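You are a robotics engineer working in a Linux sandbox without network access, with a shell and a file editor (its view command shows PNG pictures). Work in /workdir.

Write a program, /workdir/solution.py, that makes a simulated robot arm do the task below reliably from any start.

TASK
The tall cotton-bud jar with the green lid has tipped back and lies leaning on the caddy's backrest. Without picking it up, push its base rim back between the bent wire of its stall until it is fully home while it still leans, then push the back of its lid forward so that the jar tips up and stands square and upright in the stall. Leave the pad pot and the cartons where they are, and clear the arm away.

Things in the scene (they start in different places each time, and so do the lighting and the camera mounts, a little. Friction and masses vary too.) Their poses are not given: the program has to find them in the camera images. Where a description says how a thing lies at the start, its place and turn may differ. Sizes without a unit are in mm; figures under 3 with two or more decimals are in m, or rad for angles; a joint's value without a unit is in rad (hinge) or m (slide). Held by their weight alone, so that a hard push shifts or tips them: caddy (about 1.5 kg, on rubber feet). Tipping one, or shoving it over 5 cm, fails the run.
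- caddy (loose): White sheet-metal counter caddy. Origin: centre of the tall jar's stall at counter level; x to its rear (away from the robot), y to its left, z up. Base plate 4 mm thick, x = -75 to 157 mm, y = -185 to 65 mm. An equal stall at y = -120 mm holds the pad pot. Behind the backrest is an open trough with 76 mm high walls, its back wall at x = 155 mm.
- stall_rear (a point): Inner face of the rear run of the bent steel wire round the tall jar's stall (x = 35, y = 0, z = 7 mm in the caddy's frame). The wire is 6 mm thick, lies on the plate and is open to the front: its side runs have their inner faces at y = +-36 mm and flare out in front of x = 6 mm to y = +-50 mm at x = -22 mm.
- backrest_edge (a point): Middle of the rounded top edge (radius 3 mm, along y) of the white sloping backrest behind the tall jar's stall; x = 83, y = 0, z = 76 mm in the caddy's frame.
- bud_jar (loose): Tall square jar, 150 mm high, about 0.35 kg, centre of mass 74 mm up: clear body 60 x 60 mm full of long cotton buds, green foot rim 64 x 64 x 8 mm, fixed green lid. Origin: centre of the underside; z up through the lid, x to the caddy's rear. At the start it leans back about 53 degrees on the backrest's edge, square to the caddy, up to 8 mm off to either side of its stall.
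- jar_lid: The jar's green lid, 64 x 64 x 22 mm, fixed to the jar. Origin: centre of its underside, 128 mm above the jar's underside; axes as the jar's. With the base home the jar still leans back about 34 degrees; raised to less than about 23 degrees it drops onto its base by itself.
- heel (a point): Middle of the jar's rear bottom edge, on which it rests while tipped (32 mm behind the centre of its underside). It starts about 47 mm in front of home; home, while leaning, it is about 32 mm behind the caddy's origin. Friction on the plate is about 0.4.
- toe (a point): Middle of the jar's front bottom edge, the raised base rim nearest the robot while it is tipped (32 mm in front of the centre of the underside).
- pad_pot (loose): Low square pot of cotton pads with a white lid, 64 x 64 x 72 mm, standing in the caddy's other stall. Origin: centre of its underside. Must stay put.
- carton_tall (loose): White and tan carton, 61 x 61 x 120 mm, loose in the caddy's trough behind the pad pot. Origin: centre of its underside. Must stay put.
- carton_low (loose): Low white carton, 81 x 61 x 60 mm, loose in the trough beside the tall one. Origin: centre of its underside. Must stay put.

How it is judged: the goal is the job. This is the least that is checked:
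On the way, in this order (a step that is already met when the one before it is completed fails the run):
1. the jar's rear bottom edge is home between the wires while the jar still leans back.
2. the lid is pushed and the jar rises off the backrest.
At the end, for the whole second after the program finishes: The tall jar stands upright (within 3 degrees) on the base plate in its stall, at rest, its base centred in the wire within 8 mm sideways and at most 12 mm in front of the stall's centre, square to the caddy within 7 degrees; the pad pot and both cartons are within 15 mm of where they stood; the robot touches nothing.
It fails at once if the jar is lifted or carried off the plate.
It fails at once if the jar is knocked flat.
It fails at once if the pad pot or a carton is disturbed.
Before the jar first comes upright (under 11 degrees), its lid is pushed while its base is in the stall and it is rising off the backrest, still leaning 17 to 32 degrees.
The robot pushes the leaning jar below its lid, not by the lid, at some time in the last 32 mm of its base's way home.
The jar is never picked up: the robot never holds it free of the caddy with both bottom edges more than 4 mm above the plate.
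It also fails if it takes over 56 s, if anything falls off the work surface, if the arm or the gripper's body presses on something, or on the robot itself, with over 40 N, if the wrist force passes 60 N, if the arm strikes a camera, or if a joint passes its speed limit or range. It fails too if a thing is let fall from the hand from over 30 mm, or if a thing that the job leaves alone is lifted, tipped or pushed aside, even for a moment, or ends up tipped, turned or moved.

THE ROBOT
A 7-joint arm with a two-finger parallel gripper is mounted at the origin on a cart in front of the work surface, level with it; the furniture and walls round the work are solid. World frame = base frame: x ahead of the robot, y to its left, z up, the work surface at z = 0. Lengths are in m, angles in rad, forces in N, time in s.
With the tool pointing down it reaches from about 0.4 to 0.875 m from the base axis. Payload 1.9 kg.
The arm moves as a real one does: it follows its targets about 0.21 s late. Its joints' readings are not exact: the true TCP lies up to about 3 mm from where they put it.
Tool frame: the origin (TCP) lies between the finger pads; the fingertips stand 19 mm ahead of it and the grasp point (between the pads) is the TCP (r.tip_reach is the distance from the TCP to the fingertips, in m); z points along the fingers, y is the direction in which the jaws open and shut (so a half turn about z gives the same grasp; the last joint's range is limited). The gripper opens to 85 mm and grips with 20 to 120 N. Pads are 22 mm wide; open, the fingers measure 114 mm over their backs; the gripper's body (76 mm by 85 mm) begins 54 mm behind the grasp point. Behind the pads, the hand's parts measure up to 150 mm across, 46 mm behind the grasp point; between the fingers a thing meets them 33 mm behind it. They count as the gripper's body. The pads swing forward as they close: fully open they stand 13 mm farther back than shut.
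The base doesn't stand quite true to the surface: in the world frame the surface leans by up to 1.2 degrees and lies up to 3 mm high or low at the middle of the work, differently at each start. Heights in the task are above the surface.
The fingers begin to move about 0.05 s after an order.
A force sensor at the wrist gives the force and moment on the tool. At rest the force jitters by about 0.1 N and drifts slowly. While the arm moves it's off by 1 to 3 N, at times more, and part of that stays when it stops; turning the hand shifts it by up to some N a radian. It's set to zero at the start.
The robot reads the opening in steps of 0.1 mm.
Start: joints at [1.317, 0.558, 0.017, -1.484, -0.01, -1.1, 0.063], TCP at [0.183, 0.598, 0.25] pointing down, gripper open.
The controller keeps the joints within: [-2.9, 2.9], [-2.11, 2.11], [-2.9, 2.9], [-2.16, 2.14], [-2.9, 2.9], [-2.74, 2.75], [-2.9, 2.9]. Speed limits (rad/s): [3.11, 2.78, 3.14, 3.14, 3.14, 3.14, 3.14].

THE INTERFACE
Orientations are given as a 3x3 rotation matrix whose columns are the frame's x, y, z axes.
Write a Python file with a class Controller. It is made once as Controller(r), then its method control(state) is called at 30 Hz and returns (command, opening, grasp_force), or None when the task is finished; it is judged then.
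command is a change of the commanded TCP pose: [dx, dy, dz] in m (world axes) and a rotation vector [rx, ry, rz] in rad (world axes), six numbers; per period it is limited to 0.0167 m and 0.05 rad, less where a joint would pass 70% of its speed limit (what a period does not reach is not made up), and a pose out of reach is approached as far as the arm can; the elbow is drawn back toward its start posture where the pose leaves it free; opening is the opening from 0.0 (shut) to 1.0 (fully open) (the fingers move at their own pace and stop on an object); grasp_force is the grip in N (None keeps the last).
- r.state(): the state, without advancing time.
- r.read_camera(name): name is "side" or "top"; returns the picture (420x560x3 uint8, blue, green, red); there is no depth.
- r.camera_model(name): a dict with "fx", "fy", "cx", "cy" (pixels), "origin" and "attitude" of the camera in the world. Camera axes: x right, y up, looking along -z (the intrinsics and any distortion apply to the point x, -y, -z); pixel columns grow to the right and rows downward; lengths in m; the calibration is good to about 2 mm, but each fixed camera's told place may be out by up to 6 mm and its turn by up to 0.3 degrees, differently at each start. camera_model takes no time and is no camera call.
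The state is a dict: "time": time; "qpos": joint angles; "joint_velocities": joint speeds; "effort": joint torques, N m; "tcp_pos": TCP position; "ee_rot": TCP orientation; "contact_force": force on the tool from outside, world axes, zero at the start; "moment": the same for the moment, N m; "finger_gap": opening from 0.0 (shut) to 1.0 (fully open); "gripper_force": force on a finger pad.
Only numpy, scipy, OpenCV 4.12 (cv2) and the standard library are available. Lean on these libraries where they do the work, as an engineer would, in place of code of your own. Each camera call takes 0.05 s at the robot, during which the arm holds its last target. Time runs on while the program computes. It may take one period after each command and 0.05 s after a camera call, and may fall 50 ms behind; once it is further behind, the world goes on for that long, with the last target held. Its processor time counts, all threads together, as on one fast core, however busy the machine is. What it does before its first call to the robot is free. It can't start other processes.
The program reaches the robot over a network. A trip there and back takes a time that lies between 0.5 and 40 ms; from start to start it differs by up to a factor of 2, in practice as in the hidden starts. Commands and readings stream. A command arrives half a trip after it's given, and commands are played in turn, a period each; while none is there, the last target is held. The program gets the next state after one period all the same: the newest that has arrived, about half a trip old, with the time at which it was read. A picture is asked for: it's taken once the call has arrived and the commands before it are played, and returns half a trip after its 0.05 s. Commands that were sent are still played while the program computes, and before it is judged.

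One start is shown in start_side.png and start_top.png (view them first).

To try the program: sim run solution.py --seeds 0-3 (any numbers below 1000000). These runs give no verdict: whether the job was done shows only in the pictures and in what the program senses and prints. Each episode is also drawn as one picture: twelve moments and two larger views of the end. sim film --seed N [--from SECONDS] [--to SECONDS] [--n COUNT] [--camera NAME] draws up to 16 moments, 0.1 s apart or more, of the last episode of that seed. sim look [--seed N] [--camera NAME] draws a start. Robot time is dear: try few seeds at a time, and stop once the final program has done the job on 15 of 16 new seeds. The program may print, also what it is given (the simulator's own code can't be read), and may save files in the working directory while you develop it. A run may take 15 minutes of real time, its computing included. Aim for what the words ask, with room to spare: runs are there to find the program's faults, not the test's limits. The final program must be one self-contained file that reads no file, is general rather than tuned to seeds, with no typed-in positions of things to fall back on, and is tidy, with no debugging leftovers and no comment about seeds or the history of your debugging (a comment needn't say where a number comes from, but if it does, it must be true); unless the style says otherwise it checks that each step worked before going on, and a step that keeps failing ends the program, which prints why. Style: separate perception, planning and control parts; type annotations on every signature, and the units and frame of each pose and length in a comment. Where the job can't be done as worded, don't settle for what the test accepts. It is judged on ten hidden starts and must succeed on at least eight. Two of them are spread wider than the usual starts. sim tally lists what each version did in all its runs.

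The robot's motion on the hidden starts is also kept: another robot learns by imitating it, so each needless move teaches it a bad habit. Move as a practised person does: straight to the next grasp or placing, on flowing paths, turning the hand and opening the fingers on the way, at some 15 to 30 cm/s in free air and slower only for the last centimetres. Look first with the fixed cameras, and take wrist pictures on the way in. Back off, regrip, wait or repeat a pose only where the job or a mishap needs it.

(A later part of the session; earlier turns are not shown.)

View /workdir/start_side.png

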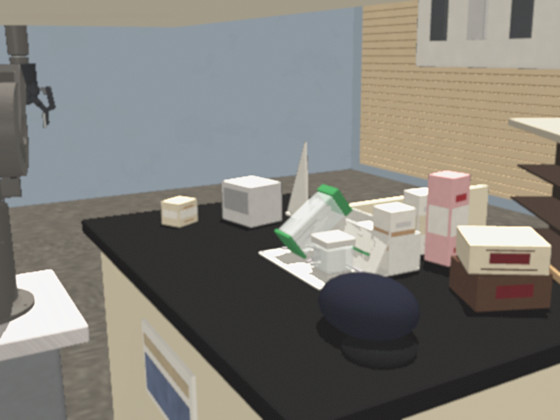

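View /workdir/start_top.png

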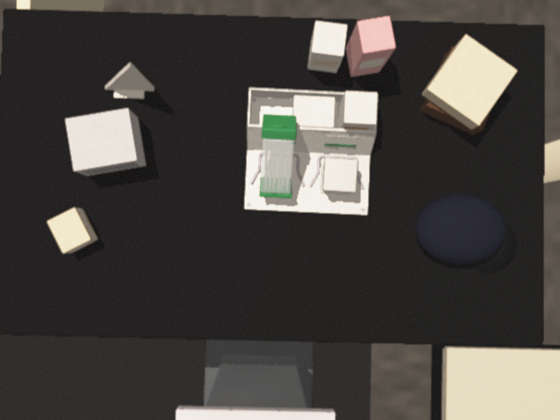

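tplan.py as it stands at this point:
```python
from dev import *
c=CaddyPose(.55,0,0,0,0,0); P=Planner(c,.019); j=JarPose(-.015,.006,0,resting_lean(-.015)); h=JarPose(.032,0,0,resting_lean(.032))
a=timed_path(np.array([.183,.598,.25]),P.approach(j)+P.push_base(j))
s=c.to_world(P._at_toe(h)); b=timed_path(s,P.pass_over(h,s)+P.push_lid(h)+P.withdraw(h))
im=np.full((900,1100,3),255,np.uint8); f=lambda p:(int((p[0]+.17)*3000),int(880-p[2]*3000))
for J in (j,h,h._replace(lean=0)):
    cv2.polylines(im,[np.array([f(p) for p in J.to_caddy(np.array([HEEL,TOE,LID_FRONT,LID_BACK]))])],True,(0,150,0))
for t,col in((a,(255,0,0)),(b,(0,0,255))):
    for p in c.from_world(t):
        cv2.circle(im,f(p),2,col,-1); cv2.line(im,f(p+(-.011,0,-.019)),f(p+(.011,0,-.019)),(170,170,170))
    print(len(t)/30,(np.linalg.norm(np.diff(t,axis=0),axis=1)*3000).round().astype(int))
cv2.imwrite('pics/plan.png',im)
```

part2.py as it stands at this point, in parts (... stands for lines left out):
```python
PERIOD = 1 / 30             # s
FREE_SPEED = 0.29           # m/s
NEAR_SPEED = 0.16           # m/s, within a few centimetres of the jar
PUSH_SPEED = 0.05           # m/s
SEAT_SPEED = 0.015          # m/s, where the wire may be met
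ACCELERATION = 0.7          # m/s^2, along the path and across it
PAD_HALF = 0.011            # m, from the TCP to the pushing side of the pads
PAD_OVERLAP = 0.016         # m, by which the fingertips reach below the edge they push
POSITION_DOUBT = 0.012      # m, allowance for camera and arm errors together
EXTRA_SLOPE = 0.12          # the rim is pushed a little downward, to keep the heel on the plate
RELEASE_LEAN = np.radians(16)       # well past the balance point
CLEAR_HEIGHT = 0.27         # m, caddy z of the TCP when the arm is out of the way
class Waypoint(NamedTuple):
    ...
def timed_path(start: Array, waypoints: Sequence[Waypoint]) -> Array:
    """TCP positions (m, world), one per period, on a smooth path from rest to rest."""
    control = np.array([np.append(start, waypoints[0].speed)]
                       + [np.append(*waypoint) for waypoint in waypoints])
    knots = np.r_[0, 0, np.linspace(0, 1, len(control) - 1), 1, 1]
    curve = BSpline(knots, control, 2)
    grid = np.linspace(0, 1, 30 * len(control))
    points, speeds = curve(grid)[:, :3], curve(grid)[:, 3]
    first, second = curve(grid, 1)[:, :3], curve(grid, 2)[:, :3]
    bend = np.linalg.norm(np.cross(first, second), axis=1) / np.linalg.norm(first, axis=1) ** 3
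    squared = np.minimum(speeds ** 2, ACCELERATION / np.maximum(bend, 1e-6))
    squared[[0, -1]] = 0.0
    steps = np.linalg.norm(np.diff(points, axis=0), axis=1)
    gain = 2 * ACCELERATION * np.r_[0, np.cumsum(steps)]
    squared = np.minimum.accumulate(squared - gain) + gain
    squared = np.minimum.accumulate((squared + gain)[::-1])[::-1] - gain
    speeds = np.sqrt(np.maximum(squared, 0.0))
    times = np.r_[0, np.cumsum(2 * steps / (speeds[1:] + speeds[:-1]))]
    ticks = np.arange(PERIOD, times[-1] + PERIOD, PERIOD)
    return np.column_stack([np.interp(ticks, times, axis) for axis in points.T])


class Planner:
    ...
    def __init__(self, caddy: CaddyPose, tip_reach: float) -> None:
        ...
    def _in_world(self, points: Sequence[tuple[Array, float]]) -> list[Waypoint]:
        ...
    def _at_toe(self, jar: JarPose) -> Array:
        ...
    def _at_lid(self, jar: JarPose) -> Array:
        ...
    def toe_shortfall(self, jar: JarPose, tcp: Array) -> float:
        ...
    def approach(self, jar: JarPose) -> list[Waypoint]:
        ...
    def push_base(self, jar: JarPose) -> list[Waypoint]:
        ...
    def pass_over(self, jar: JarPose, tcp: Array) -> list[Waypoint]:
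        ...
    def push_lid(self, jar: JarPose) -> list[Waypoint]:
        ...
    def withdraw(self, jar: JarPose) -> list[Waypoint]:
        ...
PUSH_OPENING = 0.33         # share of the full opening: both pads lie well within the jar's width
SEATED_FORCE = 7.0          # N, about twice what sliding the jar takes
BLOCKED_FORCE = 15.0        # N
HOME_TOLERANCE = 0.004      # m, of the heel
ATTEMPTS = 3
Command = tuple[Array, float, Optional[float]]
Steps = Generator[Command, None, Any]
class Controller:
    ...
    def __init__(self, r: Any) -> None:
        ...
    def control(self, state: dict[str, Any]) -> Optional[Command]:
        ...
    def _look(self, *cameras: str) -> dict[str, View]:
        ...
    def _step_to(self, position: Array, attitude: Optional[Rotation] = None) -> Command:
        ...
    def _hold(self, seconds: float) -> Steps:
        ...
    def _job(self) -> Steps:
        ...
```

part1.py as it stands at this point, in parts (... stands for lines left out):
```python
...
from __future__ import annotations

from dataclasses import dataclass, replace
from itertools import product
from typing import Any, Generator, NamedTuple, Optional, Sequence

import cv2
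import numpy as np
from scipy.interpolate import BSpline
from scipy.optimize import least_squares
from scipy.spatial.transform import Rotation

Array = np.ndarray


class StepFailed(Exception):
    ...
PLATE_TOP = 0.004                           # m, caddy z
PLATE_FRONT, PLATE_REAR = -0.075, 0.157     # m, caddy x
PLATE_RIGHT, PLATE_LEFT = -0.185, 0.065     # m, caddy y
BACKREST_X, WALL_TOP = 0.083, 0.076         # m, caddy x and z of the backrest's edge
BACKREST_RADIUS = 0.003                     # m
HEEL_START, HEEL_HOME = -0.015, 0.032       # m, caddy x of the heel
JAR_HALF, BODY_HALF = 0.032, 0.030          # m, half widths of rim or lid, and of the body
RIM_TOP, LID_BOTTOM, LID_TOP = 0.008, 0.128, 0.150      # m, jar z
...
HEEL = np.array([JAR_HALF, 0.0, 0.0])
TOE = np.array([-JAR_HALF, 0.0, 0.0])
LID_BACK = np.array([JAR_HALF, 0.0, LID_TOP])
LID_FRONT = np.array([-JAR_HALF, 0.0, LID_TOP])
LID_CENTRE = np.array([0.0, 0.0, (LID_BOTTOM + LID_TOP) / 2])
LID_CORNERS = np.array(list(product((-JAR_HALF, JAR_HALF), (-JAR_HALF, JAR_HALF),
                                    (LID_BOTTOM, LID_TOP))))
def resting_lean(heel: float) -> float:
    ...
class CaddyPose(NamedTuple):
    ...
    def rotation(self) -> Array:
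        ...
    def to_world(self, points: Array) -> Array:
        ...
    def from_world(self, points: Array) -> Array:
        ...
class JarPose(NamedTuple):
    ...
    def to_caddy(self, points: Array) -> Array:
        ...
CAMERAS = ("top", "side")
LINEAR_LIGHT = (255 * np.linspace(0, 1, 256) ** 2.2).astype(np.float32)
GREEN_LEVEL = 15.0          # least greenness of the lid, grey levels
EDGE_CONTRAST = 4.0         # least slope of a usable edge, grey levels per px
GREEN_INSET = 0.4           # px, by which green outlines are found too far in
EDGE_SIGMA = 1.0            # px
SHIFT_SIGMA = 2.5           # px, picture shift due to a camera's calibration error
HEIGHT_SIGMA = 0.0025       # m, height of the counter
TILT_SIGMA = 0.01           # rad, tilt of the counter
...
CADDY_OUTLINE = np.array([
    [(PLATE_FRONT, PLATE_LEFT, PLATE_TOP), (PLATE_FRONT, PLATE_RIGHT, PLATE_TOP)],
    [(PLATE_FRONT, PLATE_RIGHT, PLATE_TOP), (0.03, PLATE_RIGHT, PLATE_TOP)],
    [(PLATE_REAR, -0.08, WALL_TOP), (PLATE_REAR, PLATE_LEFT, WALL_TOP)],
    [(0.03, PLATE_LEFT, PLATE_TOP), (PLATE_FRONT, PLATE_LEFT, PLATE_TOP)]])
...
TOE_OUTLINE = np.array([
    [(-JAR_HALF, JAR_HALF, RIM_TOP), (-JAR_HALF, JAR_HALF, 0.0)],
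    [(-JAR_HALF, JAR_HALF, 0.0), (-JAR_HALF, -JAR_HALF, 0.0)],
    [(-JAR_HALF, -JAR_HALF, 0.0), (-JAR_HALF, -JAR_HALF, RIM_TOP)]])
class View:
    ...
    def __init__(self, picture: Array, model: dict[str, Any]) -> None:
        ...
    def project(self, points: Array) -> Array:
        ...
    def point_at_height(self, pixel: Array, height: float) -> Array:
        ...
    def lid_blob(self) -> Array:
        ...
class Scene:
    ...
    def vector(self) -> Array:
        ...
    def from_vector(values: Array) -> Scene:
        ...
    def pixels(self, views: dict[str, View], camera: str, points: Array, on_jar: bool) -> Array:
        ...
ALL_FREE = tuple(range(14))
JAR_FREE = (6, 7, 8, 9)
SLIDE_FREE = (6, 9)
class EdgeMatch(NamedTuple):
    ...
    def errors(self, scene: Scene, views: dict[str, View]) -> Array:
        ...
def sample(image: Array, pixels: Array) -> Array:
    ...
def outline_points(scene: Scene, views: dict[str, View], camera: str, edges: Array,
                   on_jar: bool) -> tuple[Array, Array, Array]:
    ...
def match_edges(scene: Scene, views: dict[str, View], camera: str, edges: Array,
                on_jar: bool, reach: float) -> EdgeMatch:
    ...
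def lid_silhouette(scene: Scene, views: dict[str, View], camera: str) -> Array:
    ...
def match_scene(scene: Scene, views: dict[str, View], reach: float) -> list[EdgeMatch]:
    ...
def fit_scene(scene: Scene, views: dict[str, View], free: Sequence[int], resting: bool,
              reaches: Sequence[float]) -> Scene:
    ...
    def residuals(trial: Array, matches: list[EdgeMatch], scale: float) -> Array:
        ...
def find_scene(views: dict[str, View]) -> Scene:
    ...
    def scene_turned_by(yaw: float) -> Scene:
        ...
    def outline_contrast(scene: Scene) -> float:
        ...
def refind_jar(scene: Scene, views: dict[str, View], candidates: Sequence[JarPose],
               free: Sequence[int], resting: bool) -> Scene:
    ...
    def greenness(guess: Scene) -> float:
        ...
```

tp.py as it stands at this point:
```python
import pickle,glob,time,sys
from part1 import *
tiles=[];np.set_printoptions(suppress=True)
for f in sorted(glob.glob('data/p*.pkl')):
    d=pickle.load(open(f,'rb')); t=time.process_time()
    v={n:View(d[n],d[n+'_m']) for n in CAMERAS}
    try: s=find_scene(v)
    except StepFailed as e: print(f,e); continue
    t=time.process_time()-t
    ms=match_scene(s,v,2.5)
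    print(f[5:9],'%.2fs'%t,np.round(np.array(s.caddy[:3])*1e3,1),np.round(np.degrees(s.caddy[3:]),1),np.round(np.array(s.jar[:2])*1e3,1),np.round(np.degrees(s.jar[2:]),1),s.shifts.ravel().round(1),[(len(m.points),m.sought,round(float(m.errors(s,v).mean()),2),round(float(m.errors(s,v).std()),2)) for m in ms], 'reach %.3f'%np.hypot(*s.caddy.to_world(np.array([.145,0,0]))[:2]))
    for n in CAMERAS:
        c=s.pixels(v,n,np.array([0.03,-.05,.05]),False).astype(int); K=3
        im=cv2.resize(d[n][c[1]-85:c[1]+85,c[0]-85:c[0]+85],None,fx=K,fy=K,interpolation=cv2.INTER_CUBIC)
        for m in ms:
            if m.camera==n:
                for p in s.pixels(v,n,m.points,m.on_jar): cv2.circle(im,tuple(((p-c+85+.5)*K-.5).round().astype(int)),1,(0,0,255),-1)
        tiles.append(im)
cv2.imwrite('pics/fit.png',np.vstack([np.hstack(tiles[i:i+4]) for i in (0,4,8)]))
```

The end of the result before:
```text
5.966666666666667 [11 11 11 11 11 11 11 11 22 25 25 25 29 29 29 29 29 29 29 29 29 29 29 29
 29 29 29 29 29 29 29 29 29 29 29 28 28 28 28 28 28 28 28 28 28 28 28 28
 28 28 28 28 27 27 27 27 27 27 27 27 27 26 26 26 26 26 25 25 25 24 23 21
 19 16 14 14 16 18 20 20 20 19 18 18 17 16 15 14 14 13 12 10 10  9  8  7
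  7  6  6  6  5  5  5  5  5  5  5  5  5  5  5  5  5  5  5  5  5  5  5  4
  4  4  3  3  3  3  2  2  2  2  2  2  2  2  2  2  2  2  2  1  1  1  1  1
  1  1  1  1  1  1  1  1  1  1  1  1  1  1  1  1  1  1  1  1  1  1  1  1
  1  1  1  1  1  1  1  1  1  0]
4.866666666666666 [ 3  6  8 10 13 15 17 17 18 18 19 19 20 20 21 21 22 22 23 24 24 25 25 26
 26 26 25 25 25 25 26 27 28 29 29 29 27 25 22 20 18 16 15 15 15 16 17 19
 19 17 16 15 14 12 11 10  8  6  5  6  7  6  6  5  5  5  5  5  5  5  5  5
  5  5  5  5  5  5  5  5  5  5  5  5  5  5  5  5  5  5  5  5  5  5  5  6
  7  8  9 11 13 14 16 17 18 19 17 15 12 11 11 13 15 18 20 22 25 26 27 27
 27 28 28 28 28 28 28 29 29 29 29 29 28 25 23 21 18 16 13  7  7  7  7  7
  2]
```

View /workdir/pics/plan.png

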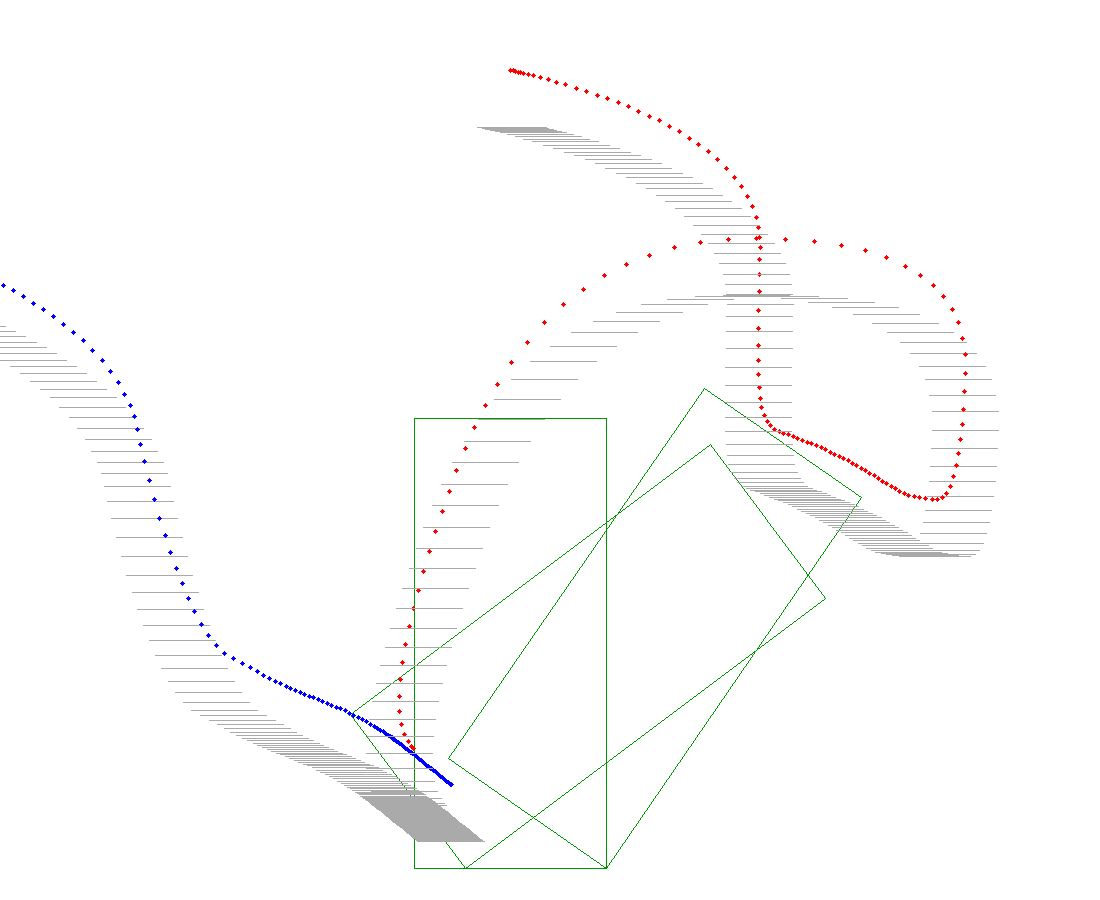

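```bash
cd /workdir; python3 - <<'E'
s=open('part2.py').read()
s=s.replace("    gain = 2 * ACCELERATION * np.r_[0, np.cumsum(steps)]\n","    distances = np.r_[0, np.cumsum(steps)]\n    gain = 2 * ACCELERATION * distances\n")
s=s.replace("""    ticks = np.arange(PERIOD, times[-1] + PERIOD, PERIOD)
    return np.column_stack([np.interp(ticks, times, axis) for axis in points.T])""","""    ticks = np.minimum(np.arange(PERIOD, times[-1] + PERIOD, PERIOD), times[-1])
    travelled = CubicHermiteSpline(times, distances, speeds)(ticks)
    return curve(np.interp(travelled, distances, grid))[:, :3]""")
open('part2.py','w').write(s)
E
sed -i 's/import BSpline/import BSpline, CubicHermiteSpline/' part1.py; cat part1.py part2.py tail.py > dev.py; python3 tplan.py | head -3; sim run dev.py --seeds 0
cat > sl.py <<'E'
import sys,pickle
from part1 import *
np.set_printoptions(suppress=True,linewidth=200,precision=1)
d=pickle.load(open(sys.argv[1],'rb')); s=Scene.from_vector(d['scene']); R=s.caddy.rotation()
t0,t1,k=float(sys.argv[2]),float(sys.argv[3]),int(sys.argv[4])
for l in d['log'][::k]:
    if t0<=l['time']<=t1: print('%.2f'%l['time'],s.caddy.from_world(l['target'])*1e3,s.caddy.from_world(l['tcp_pos'])*1e3,l['contact_force']@R,(l['moment']@R*100),'%.2f'%l['finger_gap'])
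E
python3 sl.py $(ls -t logs/*|head -1) 0 20 2
```

```text
5.966666666666667 [ 4  6  8 11 13 15 17 20 22 24 26 28 29 29 29 29 29 29 29 29 29 29 29 29
 29 29 29 29 29 28 29 29 28 29 28 29 28 28 29 28 28 28 28 28 28 28 28 28
 28 28 28 28 27 27 27 27 27 27 27 27 27 26 26 26 26 25 26 25 25 25 23 21
seed 0: ran (12.54 s, 0.08 s of it while the program computed)
  peaks (forces smoothed over 0.04 s; joint_speed as a share of its limit): {'wrist_N': 22.55, 'joint_speed': 0.26}
  printed:
    0.00 scene caddy(595 1 1.5 yaw -20.1) jar(-15.3 6.2 0.5 53.3)
    5.26 stop 151 98 178 0.0006
    5.79 home jar(32.1 0.0 0.0 34.5)
    11.12 end jar(41.5 0.7 0.5 -1.1)
    logs/r_1232.pkl
seed 0 drawn, picture: /workdir/pics/film_11_0.png
1 run
0.00 [-593.7  417.9  243. ] [-594.   418.1  243.1] [0. 0. 0.] [-0.1 -0.2 -0.3] 1.00
0.26 [-591.2  415.9  242.9] [-594.   418.2  243.9] [-0.3  0.1  0. ] [0.5 0.7 0.6] 0.99
0.33 [-586.4  411.9  242.6] [-594.   418.2  243.9] [-0.2 -0.2  0.1] [-0.9 -0.2 -0.2] 0.90
0.39 [-579.2  406.   242.2] [-594.   418.2  244.3] [-0.3 -0.2  0.1] [-0.7  0.6 -0.3] 0.79
0.46 [-569.6  398.2  241.7] [-593.9  418.4  245.3] [-0.8  0.2  0.4] [1.8 4.9 0.2] 0.68
0.53 [-557.7  388.3  241. ] [-591.   416.3  245.5] [-0.6  1.  -0.2] [6.5 3.2 0.7] 0.56
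0.59 [-543.7  376.9  240.1] [-584.8  410.6  244.4] [-1.5  0.4 -0.6] [3.1 4.5 0.1] 0.44
0.66 [-528.8  364.6  239.1] [-575.5  403.   243.5] [-0.9  0.6  0. ] [2.9 3.8 0.2] 0.34
0.72 [-513.9  352.4  238.1] [-564.1  394.3  242.9] [-0.6 -0.5  0. ] [2.8 1.8 0.8] 0.33
0.79 [-499.   340.2  237.1] [-551.6  384.5  242.4] [-0.6  0.6 -0.4] [ 1.9  0.1 -0.8] 0.33
0.86 [-484.1  328.   236. ] [-537.8  373.6  241.9] [ 0.8 -0.7 -0. ] [ 0.7 -0.2 -0. ] 0.33
0.93 [-469.3  315.8  234.8] [-523.4  362.1  241.3] [ 0.3 -0.1 -0.6] [ 0.7 -0.7  0.2] 0.33
0.99 [-454.5  303.7  233.6] [-508.6  350.2  240.4] [ 0.3  0.5 -0.4] [ 0.7 -3.1 -0.4] 0.33
1.06 [-439.6  291.4  232.3] [-493.9  338.2  239.5] [0.2 0.6 0.2] [ 0.6 -1.6 -0.3] 0.33
1.12 [-424.9  279.3  231. ] [-478.9  326.1  238.4] [0.6 0.6 0.2] [ 1.6 -2.  -0.3] 0.33
1.19 [-410.2  267.2  229.6] [-464.1  314.   237.2] [ 1.2  0.2 -0. ] [ 0.9 -3.4 -0.8] 0.33
1.26 [-395.5  255.1  228.2] [-449.3  301.8  236. ] [0.8 0.1 0.1] [ 0.3 -4.6 -0.5] 0.33
1.32 [-380.8  243.   226.6] [-434.4  289.6  234.5] [ 0.5 -0.2  0.1] [ 0.1 -4.5 -0.2] 0.33
1.39 [-366.2  230.9  225. ] [-419.5  277.1  232.8] [ 1.2  0.6 -0.3] [ 0.  -5.  -1.1] 0.33
1.46 [-351.7  218.9  223.3] [-404.4  264.5  231. ] [ 1.9 -0.4 -0.5] [-1.2 -6.9 -1.8] 0.33
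1.52 [-337.3  207.   221.5] [-389.6  252.2  229.3] [1.3 0.  0.4] [-1.9 -6.1 -2.4] 0.33
1.59 [-322.9  195.   219.6] [-374.9  240.1  227.7] [1.4 0.3 0.5] [-0.6 -6.7 -0.9] 0.33
1.66 [-308.5  183.1  217.6] [-360.4  228.1  226. ] [ 2.3 -0.3  0.5] [-0.9 -6.9 -1.5] 0.33
1.73 [-294.3  171.3  215.5] [-345.9  216.1  224.3] [ 2.4  0.2 -0.4] [-2.5 -8.7 -1.2] 0.33
1.79 [-280.1  159.5  213.2] [-331.5  204.1  223. ] [ 1.7 -0.6 -0.6] [ -2.4 -10.   -2.6] 0.33
1.86 [-266.   147.8  210.8] [-317.1  192.4  222.1] [ 3.5 -1.2 -0.1] [-3.  -9.  -3.1] 0.33
1.93 [-252.1  136.2  208.2] [-302.8  180.7  221.2] [ 3.5 -0.4  0.2] [ -3.8 -10.9  -2.9] 0.33
1.99 [-238.3  124.6  205.4] [-288.6  169.1  219.5] [ 2.9 -0.8  0.3] [ -5.  -10.5  -3.6] 0.33
2.06 [-224.7  113.2  202.4] [-274.5  157.3  217.2] [ 3.  -1.3  0.1] [ -6.4 -10.1  -2.6] 0.33
2.12 [-211.2  101.9  199.1] [-260.5  145.6  214.6] [ 2.5 -1.4  0.1] [ -6.  -10.8  -3. ] 0.33
2.19 [-197.9   90.6  195.5] [-246.9  133.7  211.6] [ 2.9 -1.6  0.1] [ -5.5 -12.   -2.5] 0.33
2.26 [-184.8   79.6  191.6] [-233.9  121.3  208.2] [ 3.5 -1.2  0.8] [ -6.2 -12.2  -3.5] 0.33
2.33 [-172.1   68.7  187.1] [-221.5  108.6  204.2] [ 3.3 -1.1  0.5] [ -7.1 -12.5  -3.3] 0.33
2.39 [-159.8   58.1  182.1] [-209.8   95.8  199.7] [ 3.4 -2.6 -0.2] [ -7.9 -14.1  -3.5] 0.33
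2.46 [-148.    47.9  176.1] [-197.9   83.7  195.3] [ 3.1 -2.3 -0.4] [ -8.5 -12.2  -3.3] 0.33
2.52 [-137.5   38.5  169. ] [-185.1   72.9  191.1] [ 2.7 -2.6  0.2] [ -6.4 -13.3  -3.3] 0.33
2.59 [-129.8   31.4  161.5] [-172.2   61.7  186.7] [ 2.9 -2.6  0.2] [ -7.3 -13.4  -2.8] 0.33
2.66 [-125.4   27.   154. ] [-159.6   49.8  181.7] [ 3.7 -2.4  0.2] [ -8.  -13.6  -3.7] 0.33
2.73 [-123.1   24.   144.6] [-148.3   38.7  175.8] [ 4.4 -2.7 -0.5] [-14.2 -17.4  -3.9] 0.33
2.79 [-120.1   20.4  132.3] [-139.6   30.3  168.9] [ 4.3 -2.9 -0.1] [-12.3 -16.6  -3.9] 0.33
2.86 [-116.7   17.   120. ] [-132.8   24.6  161.6] [ 3.6 -3.4  0.4] [-12.5 -12.5  -4.2] 0.33
2.92 [-113.1   13.9  108.6] [-126.    21.5  153.9] [ 4.3 -2.9  0.2] [-11.7 -12.3  -4.9] 0.33
2.99 [-109.2   11.3   98.2] [-119.4   19.4  145.1] [ 4.1 -3.3  0.7] [ -7.9 -15.5  -3.8] 0.33
3.06 [-105.     9.2   89. ] [-115.1   16.3  134.3] [ 4.1 -2.5  0.8] [ -8.5 -14.7  -4.4] 0.33
3.12 [-100.3    7.8   81.2] [-111.7   12.9  123. ] [ 3.6 -3.  -0.3] [-12.  -11.6  -4.8] 0.33
3.19 [-94.8   7.4  75.4] [-108.1    9.9  112.3] [ 3.6 -3.4  0.3] [-11.5 -12.6  -4.8] 0.33
3.26 [-89.1   7.8  72.1] [-104.3    7.8  102.1] [ 4.2 -2.6  0.3] [-10.8 -14.5  -4.3] 0.33
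3.33 [-84.2   8.2  69.4] [-102.1    6.2   91.9] [ 4.7 -3.2 -0.2] [ -9.7 -14.9  -4.4] 0.33
3.39 [-80.    8.3  67.2] [-101.2    4.5   82.6] [ 2.5 -3.7 -0.5] [-13.5  -7.3  -4. ] 0.33
3.46 [-76.3   8.3  65.3] [-97.5   4.9  76.2] [ 3.  -2.8 -0.1] [-11.3  -9.9  -2.7] 0.33
3.52 [-73.1   8.1  63.8] [-91.6   6.7  72.3] [ 3.7 -2.2 -0.7] [ -6.1 -11.8  -3.7] 0.33
3.59 [-70.    7.5  62.5] [-85.7   7.5  69.7] [ 3.6 -2.5 -0.2] [ -8.6 -14.7  -4. ] 0.33
3.66 [-67.    6.8  61.3] [-80.8   7.9  67.7] [ 3.6 -3.  -0.3] [ -9.7 -14.5  -4.5] 0.33
3.73 [-64.    6.   60.1] [-76.6   8.   66.1] [ 3.3 -3.  -0.1] [ -9.7 -13.3  -4.3] 0.33
3.79 [-60.9   5.3  58.9] [-73.    7.9  64.6] [ 3.7 -3.1  0.2] [ -9.4 -13.4  -4. ] 0.33
3.86 [-57.9   4.5  57.7] [-69.4   7.5  63.4] [ 3.6 -2.9  0.2] [ -9.8 -12.7  -3.8] 0.33
3.92 [-55.    3.8  56.3] [-66.    6.8  62. ] [ 3.1 -2.6 -0. ] [ -9.5 -11.8  -3.8] 0.33
3.99 [-52.    3.   54.9] [-62.9   6.3  60.8] [ 0.4 -2.2  1.9] [-3.1 35.6  0.9] 0.33
4.06 [-49.2   2.3  53.5] [-59.7   5.6  59.4] [ 1.  -2.4  1.8] [-3.4 32.4  0.3] 0.33
4.12 [-46.5   1.6  52. ] [-56.4   4.9  58.1] [ 1.4 -3.1  1.4] [-4.5 30.1 -0.6] 0.33
4.19 [-44.2   1.   50.6] [-53.3   4.1  56.7] [ 1.2 -2.7  1.5] [-3.7 30.2  0.3] 0.33
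4.26 [-42.2   0.6  49.4] [-50.2   3.4  55.3] [ 1.7 -2.8  1.6] [-4.  28.1 -0.1] 0.33
4.33 [-40.6   0.3  48.3] [-47.9   2.6  53.8] [ 0.6 -2.6  1.2] [-1.5 30.6  0.9] 0.33
4.39 [-39.3   0.2  47.4] [-45.6   1.8  52.3] [ 0.9 -2.4  1.2] [-2.5 28.  -0.6] 0.33
4.46 [-38.2   0.1  46.6] [-43.5   1.3  51. ] [ 1.6 -2.4  1.4] [-3.  25.8  0.5] 0.33
4.53 [-37.2   0.1  45.9] [-41.8   0.9  49.9] [ 1.3 -2.5  1.5] [-4.9 26.   0.5] 0.33
4.59 [-36.3   0.   45.2] [-40.4   0.6  48.9] [ 1.4 -2.6  1.2] [-5.1 27.1 -0.8] 0.33
4.66 [-35.5   0.   44.5] [-39.2   0.5  48.1] [ 1.3 -2.9  1.3] [-6.2 26.3 -0.7] 0.33
4.72 [-34.7   0.   43.9] [-38.2   0.3  47.3] [ 1.3 -2.6  1.4] [-5.4 24.9 -0.2] 0.33
4.79 [-33.9  -0.   43.3] [-37.3   0.3  46.7] [ 1.2 -2.9  1.2] [-7.  24.8 -0.8] 0.33
4.86 [-33.1   0.   42.7] [-36.6   0.2  46. ] [ 1.5 -2.9  1.2] [-7.3 23.8 -1. ] 0.33
4.92 [-32.3  -0.   42. ] [-35.9   0.2  45.3] [ 1.4 -2.5  1.3] [-5.9 23.6 -1.1] 0.33
4.99 [-31.6  -0.   41.4] [-35.2   0.1  44.7] [ 1.6 -2.8  1.3] [-6.7 23.1 -1.2] 0.33
5.06 [-30.8   0.   40.8] [-34.5   0.1  44. ] [ 1.7 -2.9  1.2] [-6.6 21.6 -1.3] 0.33
5.12 [-30.   -0.   40.1] [-33.5   0.2  43.3] [ 1.1 -3.1  0.4] [-9.4 23.3 -1.4] 0.33
5.19 [-29.2  -0.   39.5] [-32.6   0.2  42.7] [ 1.1 -3.5  1.1] [-11.2  29.1  -2. ] 0.33
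5.26 [-32.2   0.1  42. ] [-32.2   0.1  42. ] [-3.4 -3.2  4.4] [ -8.7 107.3   0.8] 0.33
5.33 [-32.2   0.1  42. ] [-32.1   0.1  41.2] [-6.5 -2.7  5.3] [ -5.6 158.1   2.8] 0.33
5.39 [-32.2   0.1  42. ] [-32.1   0.3  40.8] [-7.7 -3.5  6.7] [-20.8 174.5   1.8] 0.33
5.46 [-32.2   0.1  42. ] [-32.    0.5  40.6] [-8.7 -5.   7.3] [-41.3 192.   -0.3] 0.33
5.53 [-32.2   0.1  42. ] [-32.    0.6  40.5] [-9.8 -5.8  7.7] [-56.1 212.6  -1.6] 0.33
5.59 [-32.2   0.1  42. ] [-32.    0.7  40.4] [-11.6  -6.3   8.3] [-66.3 237.6  -3.2] 0.33
5.66 [-32.2   0.1  42. ] [-31.9   0.8  40.2] [-12.9  -6.7   9.1] [-75.  264.9  -3.7] 0.33
5.72 [-32.2   0.1  42. ] [-31.8   0.9  40.1] [-14.5  -7.2  10. ] [-80.8 292.2  -4.4] 0.33
5.79 [-32.5   0.1  42.2] [-31.7   1.1  40.1] [-15.1  -7.7  10.1] [-87.3 299.   -6.4] 0.33
5.92 [-34.5   0.1  44.6] [-31.    1.3  40.4] [-10.5  -6.6   4.9] [-72.7 228.2  -5.4] 0.33
5.99 [-36.7   0.1  50.4] [-31.    1.4  40.5] [-9.9 -6.3  3.3] [-72.  219.2  -6.6] 0.33
6.06 [-37.4   0.1  59.7] [-30.8   1.6  41. ] [-4.5 -4.1 -0.7] [-31.  129.1  -4.2] 0.33
6.12 [-36.4   0.1  71.1] [-30.6   1.9  42.7] [ 0.1 -2.7 -2.4] [-10.4  48.4  -3.1] 0.33
6.19 [-34.1   0.1  82.9] [-30.3   1.8  47. ] [ 1.7 -3.1 -2. ] [-9.3 29.6 -3.1] 0.33
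6.26 [-31.1   0.1  95.2] [-31.6   1.2  54.7] [ 2.5 -3.5 -0.9] [-10.5  -3.8  -4.6] 0.33
6.33 [-27.4   0.1 107.9] [-32.9   0.7  64.9] [ 3.4 -3.2  0.5] [ -8.3 -14.1  -3.1] 0.33
6.39 [-23.2   0.1 121.2] [-35.3  -0.1  75.4] [ 2.8 -3.5 -0.6] [-13.7  -6.9  -3.3] 0.33
6.46 [-18.3   0.  135.1] [-35.2   0.1  86.7] [ 3.  -3.2 -0.5] [-11.4  -8.5  -3.7] 0.33
6.53 [-12.5   0.  149.4] [-32.3   1.2  99. ] [ 3.3 -3.6 -0.3] [ -9.6 -12.5  -4.6] 0.33
6.59 [ -5.    0.  163.8] [-28.3   1.3 111.9] [ 3.4 -3.2 -0.6] [ -8.5 -11.5  -3.5] 0.33
6.66 [  4.6   0.  177.8] [-23.7   0.8 125.3] [ 4.2 -2.1 -0.2] [ -8.  -11.   -3.6] 0.33
6.72 [ 16.6   0.  190.5] [-17.9  -0.1 139.4] [ 3.9 -3.   0.3] [-12.1 -11.2  -4.3] 0.33
6.79 [ 30.1   0.  200.5] [-10.9  -0.2 153.6] [ 3.2 -3.2 -0.2] [-10.3 -10.2  -4.2] 0.33
6.86 [ 45.1   0.  207.7] [ -2.1   0.2 167.6] [ 3.6 -2.8  1. ] [-8.4 -9.9 -3.7] 0.33
6.92 [ 61.7   0.  212.1] [  8.6   0.5 180.6] [ 2.6 -2.8  0.8] [ -9.5 -11.5  -3.8] 0.33
6.99 [ 80.4   0.  213.8] [ 21.1   0.8 193.6] [ 3.5 -2.9  0.7] [ -9.9 -10.2  -4.4] 0.33
7.06 [ 99.6  -0.  213. ] [ 35.5   1.1 204.7] [ 2.9 -2.9  1.3] [-9.4 -8.9 -3.9] 0.33
7.12 [117.   -0.  210.1] [ 51.3   1.2 212.1] [ 2.7 -2.6  1.8] [-9.  -9.4 -3.5] 0.33
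7.19 [130.6   0.  205.2] [ 68.4   1.3 216. ] [ 3.1 -2.5  1.3] [ -9.3 -10.8  -2.9] 0.33
7.26 [140.4  -0.  198.9] [ 86.2   1.3 216.8] [ 3.3 -2.2  0.6] [ -8.7 -12.9  -3.5] 0.33
7.33 [146.9   0.  191.1] [103.1   1.2 214.8] [ 4.4 -2.4  0.5] [-10.2 -15.4  -3.8] 0.33
7.39 [150.7  -0.  181.7] [117.7   0.9 210.6] [ 3.8 -2.6  1.5] [ -9.3 -16.5  -4.3] 0.33
7.46 [151.8   0.  170.2] [129.3   0.6 204.7] [ 3.8 -2.1  0.6] [ -8.9 -17.8  -4.7] 0.33
7.53 [151.2   0.  158.1] [138.    0.3 197.7] [ 4.6 -2.4  0.5] [ -8.5 -19.3  -4.5] 0.33
7.59 [150.3   0.  147.7] [142.7  -0.2 189.2] [ 3.6 -3.   0.4] [-10.6 -12.5  -3. ] 0.33
7.66 [149.  -0. 139.] [146.3  -0.  178.9] [ 3.2 -3.3 -0.3] [ -9.8 -12.2  -3.7] 0.33
7.72 [147.1   0.  131.8] [150.2   0.9 169.2] [ 3.1 -2.6 -0.7] [-10.2 -12.5  -3.9] 0.33
7.79 [144.4  -0.  127.6] [153.2   1.8 160.4] [ 4.4 -2.3  0.7] [ -7.8 -18.4  -4.1] 0.33
7.86 [141.2   0.  127. ] [152.    1.7 150.2] [ 4.5 -2.5  0.7] [ -9.9 -15.   -5.5] 0.33
7.92 [136.9   0.  127.4] [149.3   1.2 141.1] [ 3.4 -2.4 -0.1] [-10.2 -13.7  -3.9] 0.33
7.99 [133.3   0.  128.1] [146.4   0.3 134.7] [ 3.4 -3.3 -0.6] [ -9.4 -13.   -3.4] 0.33
8.06 [130.2  -0.  129.4] [143.2  -0.7 130.1] [ 3.9 -2.5 -0.4] [ -9.  -15.   -3.8] 0.33
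8.12 [127.3   0.  131.1] [139.4  -2.  126.3] [ 3.3 -2.8 -0.3] [ -9.7 -12.7  -3.6] 0.33
8.19 [124.5   0.  132.8] [135.9  -3.1 125.5] [ 3.7 -3.  -0.3] [-12.6 -14.4  -4.5] 0.33
8.26 [121.7   0.  134.6] [132.9  -3.1 127.2] [ 4.1 -3.1 -0.1] [-11.7 -14.1  -4. ] 0.33
8.32 [118.8   0.  136.3] [130.1  -2.3 130. ] [ 4.1 -3.7  0.6] [-10.8 -15.   -4.1] 0.33
8.39 [115.9   0.  137.9] [127.2  -1.3 132.7] [ 4.4 -3.1 -0.1] [-12.8 -29.9  -2.1] 0.33
8.46 [113.   -0.  139.5] [124.2  -0.5 134.8] [ 4.  -3.   0.2] [-10.9 -19.   -3.7] 0.33
8.53 [110.   -0.  141.1] [121.2   0.1 136.6] [ 3.8 -2.8 -0.1] [-12.6 -18.   -4.1] 0.33
8.59 [107.   -0.  142.5] [118.1   0.6 138. ] [ 4.1 -3.  -0.3] [-11.7 -18.7  -4.2] 0.33
8.66 [104.   -0.  143.9] [115.    0.9 139.5] [ 4.1 -3.5 -0.2] [-11.6 -17.2  -3.1] 0.33
8.72 [100.9  -0.  145.2] [111.9   1.1 140.9] [ 4.3 -2.7  0.3] [-10.7 -16.3  -4.6] 0.33
8.79 [ 97.8  -0.  146.5] [108.9   1.3 142.4] [ 4.1 -2.7  0. ] [-10.7 -15.3  -4.2] 0.33
8.86 [ 94.7   0.  147.7] [105.8   1.5 143.8] [ 3.7 -2.9 -0.2] [-10.4 -14.5  -4.6] 0.33
8.93 [ 91.6  -0.  148.8] [102.8   1.5 145.2] [ 3.6 -2.7  0.3] [ -7.5 -13.5  -4.9] 0.33
8.99 [ 88.5   0.  150. ] [100.    0.8 146.6] [ 3.8 -3.1  0.6] [ -9.  -14.   -4.4] 0.33
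9.06 [ 85.9  -0.  152.6] [ 97.    0.2 147.9] [ 3.4 -3.4  0.2] [-11.2 -13.3  -3.9] 0.33
9.12 [ 84.1   0.  156.9] [ 93.7   0.3 149.1] [ 3.8 -2.8  0.4] [-10.1 -13.8  -3.8] 0.33
9.19 [ 83.2   0.  163.4] [ 90.5   0.3 150.5] [ 4.  -3.4  0. ] [-10.4 -13.8  -4.1] 0.33
9.26 [ 82.9   0.6 172.1] [ 88.    0.4 152.8] [ 3.5 -2.9  0.1] [-10.2 -11.7  -3.6] 0.33
9.32 [ 82.9   1.7 182.7] [ 86.9   0.8 156.5] [ 4.  -2.4 -0.5] [ -7.9 -14.6  -4.2] 0.33
9.39 [ 83.    3.1 194.9] [ 85.4   0.5 161.9] [ 3.4 -2.9  0.1] [ -8.7 -14.   -3.8] 0.33
9.46 [ 83.2   4.4 205.8] [ 82.2  -0.5 168. ] [ 4.1 -3.1  0.2] [ -9.8 -15.4  -4.9] 0.33
9.53 [ 83.3   5.7 213.6] [ 79.3  -1.4 175.7] [ 2.9 -2.9 -1. ] [-11.9  -9.6  -4.2] 0.33
9.59 [ 82.2   9.6 220.3] [ 79.9  -1.1 186.7] [ 4.5 -2.8  0.5] [ -9.2 -13.9  -4.5] 0.33
9.66 [ 79.6  17.3 227.1] [ 81.3   0.2 197.9] [ 4.4 -3.7  0.7] [-13.3 -14.3  -4.7] 0.33
9.72 [ 75.4  28.8 233.6] [ 81.7   3.4 207.6] [ 3.9 -3.4 -0. ] [-12.7 -15.4  -4.7] 0.33
9.79 [ 69.9  43.4 239.6] [ 80.9   8.4 215.5] [ 3.2 -2.6  0.1] [ -8.6 -12.7  -4. ] 0.33
9.86 [ 63.7  59.6 244.7] [ 79.3  14.8 222.7] [ 3.5 -3.9  0.1] [-15.8 -14.2  -3.8] 0.33
9.93 [ 57.2  76.2 249. ] [ 76.3  24.3 229.3] [ 3.7 -3.4 -0.3] [-14.9 -15.2  -4.5] 0.33
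9.99 [ 50.5  93.2 252.7] [ 72.   37.  235.6] [ 2.8 -2.7 -0.5] [-14.6 -13.5  -4.1] 0.33
10.06 [ 43.7 110.5 255.9] [ 66.6  51.7 241.2] [ 3.9 -2.3  0.2] [-12.1 -15.2  -5. ] 0.33
10.12 [ 36.8 128.  258.8] [ 60.6  67.6 246.2] [ 3.9 -2.4 -0.3] [-10.  -14.2  -5.4] 0.33
10.19 [ 29.8 145.6 261.4] [ 54.3  84.  250.5] [ 3.  -2.3  0.4] [-11.1 -13.6  -3.7] 0.33
10.26 [ 22.7 163.3 263.8] [ 47.6 100.9 254.2] [ 2.8 -3.3 -0.4] [-12.2 -13.9  -3.9] 0.33
10.32 [ 16.1 179.8 265.8] [ 40.8 118.1 257.7] [ 4.2 -2.8 -0. ] [ -9.6 -13.8  -3.8] 0.33
10.39 [ 10.6 193.6 267.3] [ 33.8 135.5 261.8] [ 3.7 -2.6 -0.5] [-10.  -13.3  -3.2] 0.33
10.46 [  6.2 204.4 268.5] [ 26.9 152.9 266.2] [ 3.8 -2.5 -0.4] [ -8.9 -14.   -4.3] 0.33
10.53 [  3.  212.4 269.3] [ 20.3 169.5 270. ] [ 3.6 -3.   1. ] [ -9.  -11.7  -4.3] 0.33
10.59 [  1.  217.6 269.8] [ 14.2 184.4 272.3] [ 3.6 -2.3  0.6] [ -6.9 -11.7  -4.1] 0.33
10.66 [  0.  219.9 270. ] [  9.  196.8 273.4] [ 4.2 -2.8  0.7] [ -5.8 -11.   -4.8] 0.33
10.72 [ -0. 220. 270.] [  5.2 206.3 273.6] [ 3.8 -2.4  0.5] [ -5.  -10.9  -3.1] 0.33
10.79 [ -0. 220. 270.] [  2.6 212.9 273. ] [ 3.  -3.2  0.4] [ -5.8 -10.3  -4.8] 0.33
10.86 [ -0. 220. 270.] [  1.1 216.8 272.1] [ 3.3 -2.6  0. ] [ -6.2 -10.8  -3.3] 0.33
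10.93 [ -0. 220. 270.] [  0.5 218.4 271.5] [ 3.7 -2.8 -0.3] [ -7.7 -11.6  -4. ] 0.33
10.99 [ -0. 220. 270.] [  0.5 219.  271.2] [ 3.7 -2.7 -0.3] [ -9.1 -13.5  -3.7] 0.33
11.06 [ -0. 220. 270.] [  0.5 219.2 271.2] [ 3.9 -3.  -0.1] [-10.6 -14.   -3.6] 0.33
11.12 [ -0. 220. 270.] [  0.4 219.5 271.3] [ 3.7 -3.1 -0.2] [-10.6 -13.2  -4.3] 0.33
```

```bash
cd /workdir; sim film --seed 0 --from 8.6 --to 10.2 --n 16 --camera side; ls pics
```

View /workdir/pics/film_11_0.png

```text
picture: /workdir/pics/part_0_0.png
all_side.png
all_top.png
film_11_0.png
fit.png
look_1.png
part_0_0.png
plan.png
z.png
```

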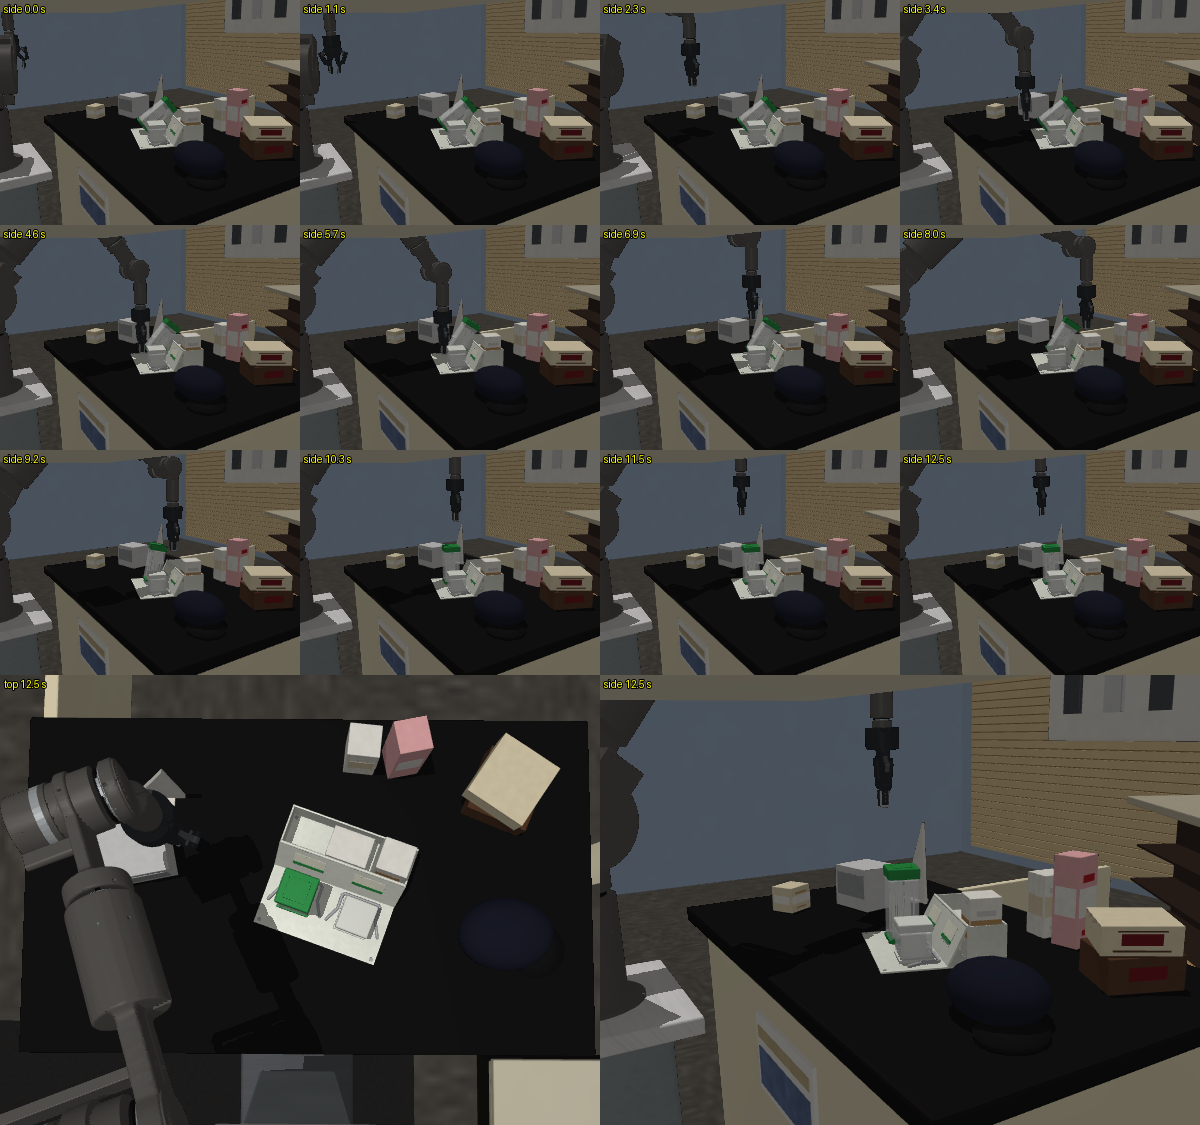

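View /workdir/pics/part_0_0.png

```bash
cd /workdir; cat > te.py <<'E'
import sys,pickle
from part1 import *
np.set_printoptions(suppress=True,linewidth=200,precision=1)
d=pickle.load(open(sys.argv[1],'rb')); s0=Scene.from_vector(d['scene'])
home = JarPose(HEEL_HOME, 0.0, 0.0, resting_lean(HEEL_HOME)); tiles=[]
for k,p in enumerate(d['pics']):
    v={n:View(*p[n]) for n in p}; s=s0
    if k==len(d['pics'])-1:
        s=refind_jar(s0,v,[home._replace(lean=a) for a in np.linspace(0, home.lean, 8)],JAR_FREE,False); print(s.jar)
    elif k: s=replace(s0,jar=home)
    ms=match_scene(s,v,3)
    for m in ms: print(k,m.camera,m.errors(s,v))
    for n in p:
        c=s.pixels(v,n,np.array([0.02,-.03,.07]),False).astype(int); K=5
        im=cv2.resize(p[n][0][c[1]-60:c[1]+60,c[0]-60:c[0]+60],None,fx=K,fy=K,interpolation=cv2.INTER_CUBIC)
        for m in ms:
            if m.camera==n:
                for q in s.pixels(v,n,m.points,m.on_jar): cv2.circle(im,tuple(((q-c+60+.5)*K-.5).round().astype(int)),2,(0,0,255),-1)
        tiles.append(im)
cv2.imwrite('pics/fit.png',np.hstack(tiles[-3:]))
E
python3 te.py $(ls -t logs/*|head -1)
```

View /workdir/pics/fit.png

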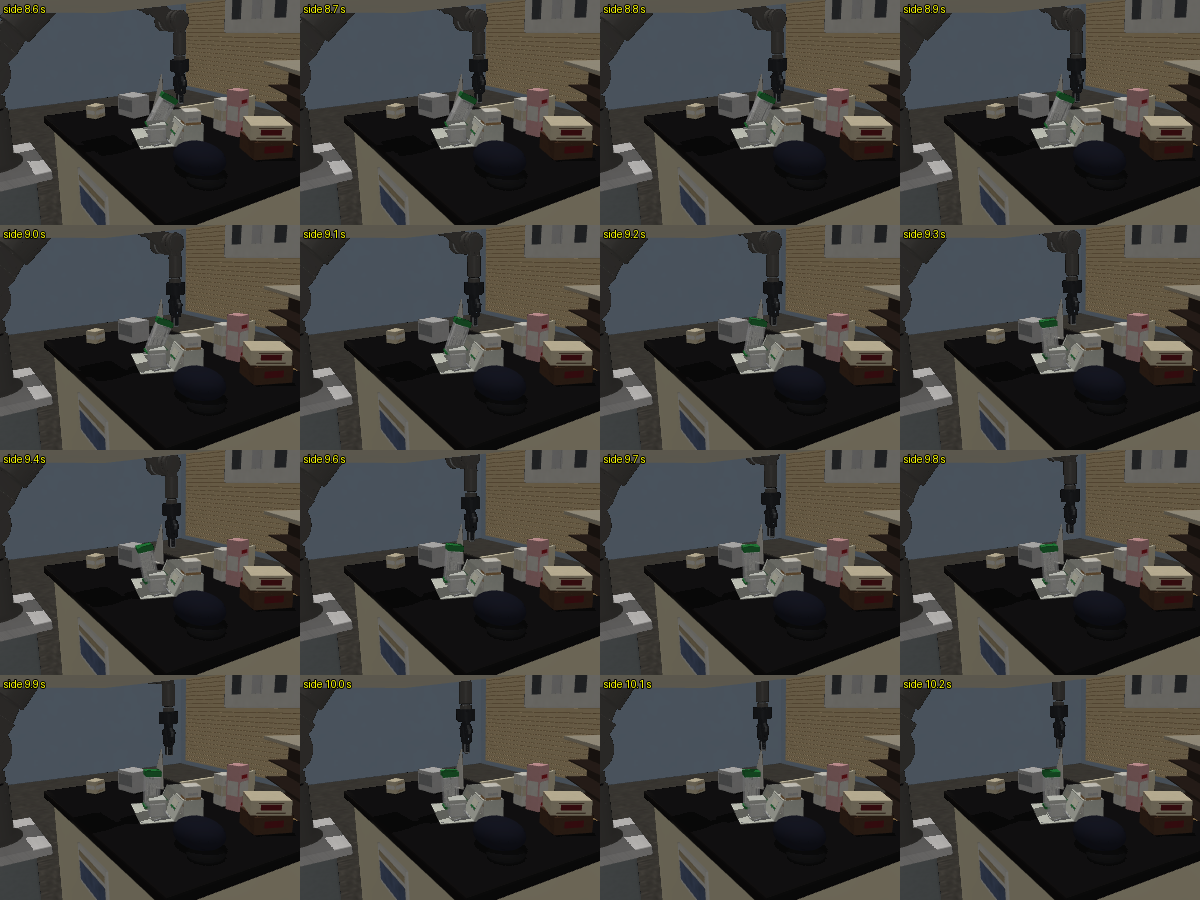

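```text
0 top [ 0.4  0.1 -0.1  0.4  0.1  0.1  0.4  0.1 -0.1  0.1  0.4 -0.4 -0.4  0.4  0.1  0.1 -0.2 -0.2 -0.2 -0.2  0.3  0.1 -0.2  0.3  0.1 -0.2  0.1  0.1 -0.2  0.3  0.1 -0.1 -0.1 -0.1 -0.1  0.1 -0.2 -0.2]
0 side [ 0.1 -0.2 -0.2 -0.1  0.1  0.1  0.1  0.1  0.1  0.4  0.1  0.1  0.6  0.4  0.1 -0.2 -0.2 -0.4]
0 top [-0.3 -0.7 -0.5 -0.3 -0.5 -0.5 -0.3  0.  -0.5  0.   0.3  0.3 -0.3 -0.3 -0.3 -0.3 -0.3 -0.3 -0.3 -0.3 -0.3  0.   0.3  0.3 -0.5  0.  -0.2 -0.2  0.  -0.2  0.   0.2 -0.2  0.   0.2 -0.2 -0.2  0.   0.
 -0.2  0.   0.   0.   0.  -0.2  0.  -0.2  0. ]
0 top [-0.6 -0.4 -0.1 -0.1  0.1  0.1 -0.1 -0.4  0.1 -0.1 -0.1  0.4  0.1  0.1 -0.6 -0.4]
1 side [-0.4 -0.6 -0.4 -1.1 -1.1 -1.1 -1.1 -0.9 -0.9 -0.6 -1.1 -0.9  0.1  0.6  0.6  0.1 -0.2 -0.2 -0.4 -0.4 -0.4 -0.2 -0.6 -0.4 -0.4 -0.2 -0.2 -0.1 -0.1 -0.4]
JarPose(heel=np.float64(0.04147821767218552), side=np.float64(0.0007110972972433089), turn=np.float64(0.008007353781250136), lean=np.float64(-0.01964107034127258))
2 top [-0.4 -0.9 -1.4 -2.2 -2.4 -2.6 -2.2 -2.4 -2.6 -2.4 -2.4 -2.6 -2.9 -2.4  0.1 -0.1  0.4  0.1 -0.1 -0.4  0.1  0.1 -0.4  0.4  0.1  0.1 -0.2  0.3  0.1 -0.2 -0.2  0.3  0.1 -0.2 -0.4  0.1]
2 side [-2.4  0.6 -2.7 -2.4 -2.1 -1.9 -0.9 -0.2 -0.2 -0.4  0.3 -0.7 -0.9 -0.7 -1.2 -0.4  2.4  2.1  2.4 -0.4 -0.7 -0.9 -0.2 -0.2 -0.4 -0.4 -0.7 -0.7]
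2 top [ 1.   0.3  0.5  0.   0.3  0.5  0.   0.3  0.5  0.7  0.3  0.5  0.   0.   0.  -0.3 -0.3 -0.3  0.3  0.5  0.5  0.3  0.3  0.3 -0.5 -1.  -0.7 -0.5 -0.8 -0.5 -0.8 -0.8 -0.5 -0.8 -0.5 -0.5 -0.5 -1.  -0.8
 -0.2 -0.8 -0.5 -0.2 -0.2 -0.2  0.   0.  -0.2]
```

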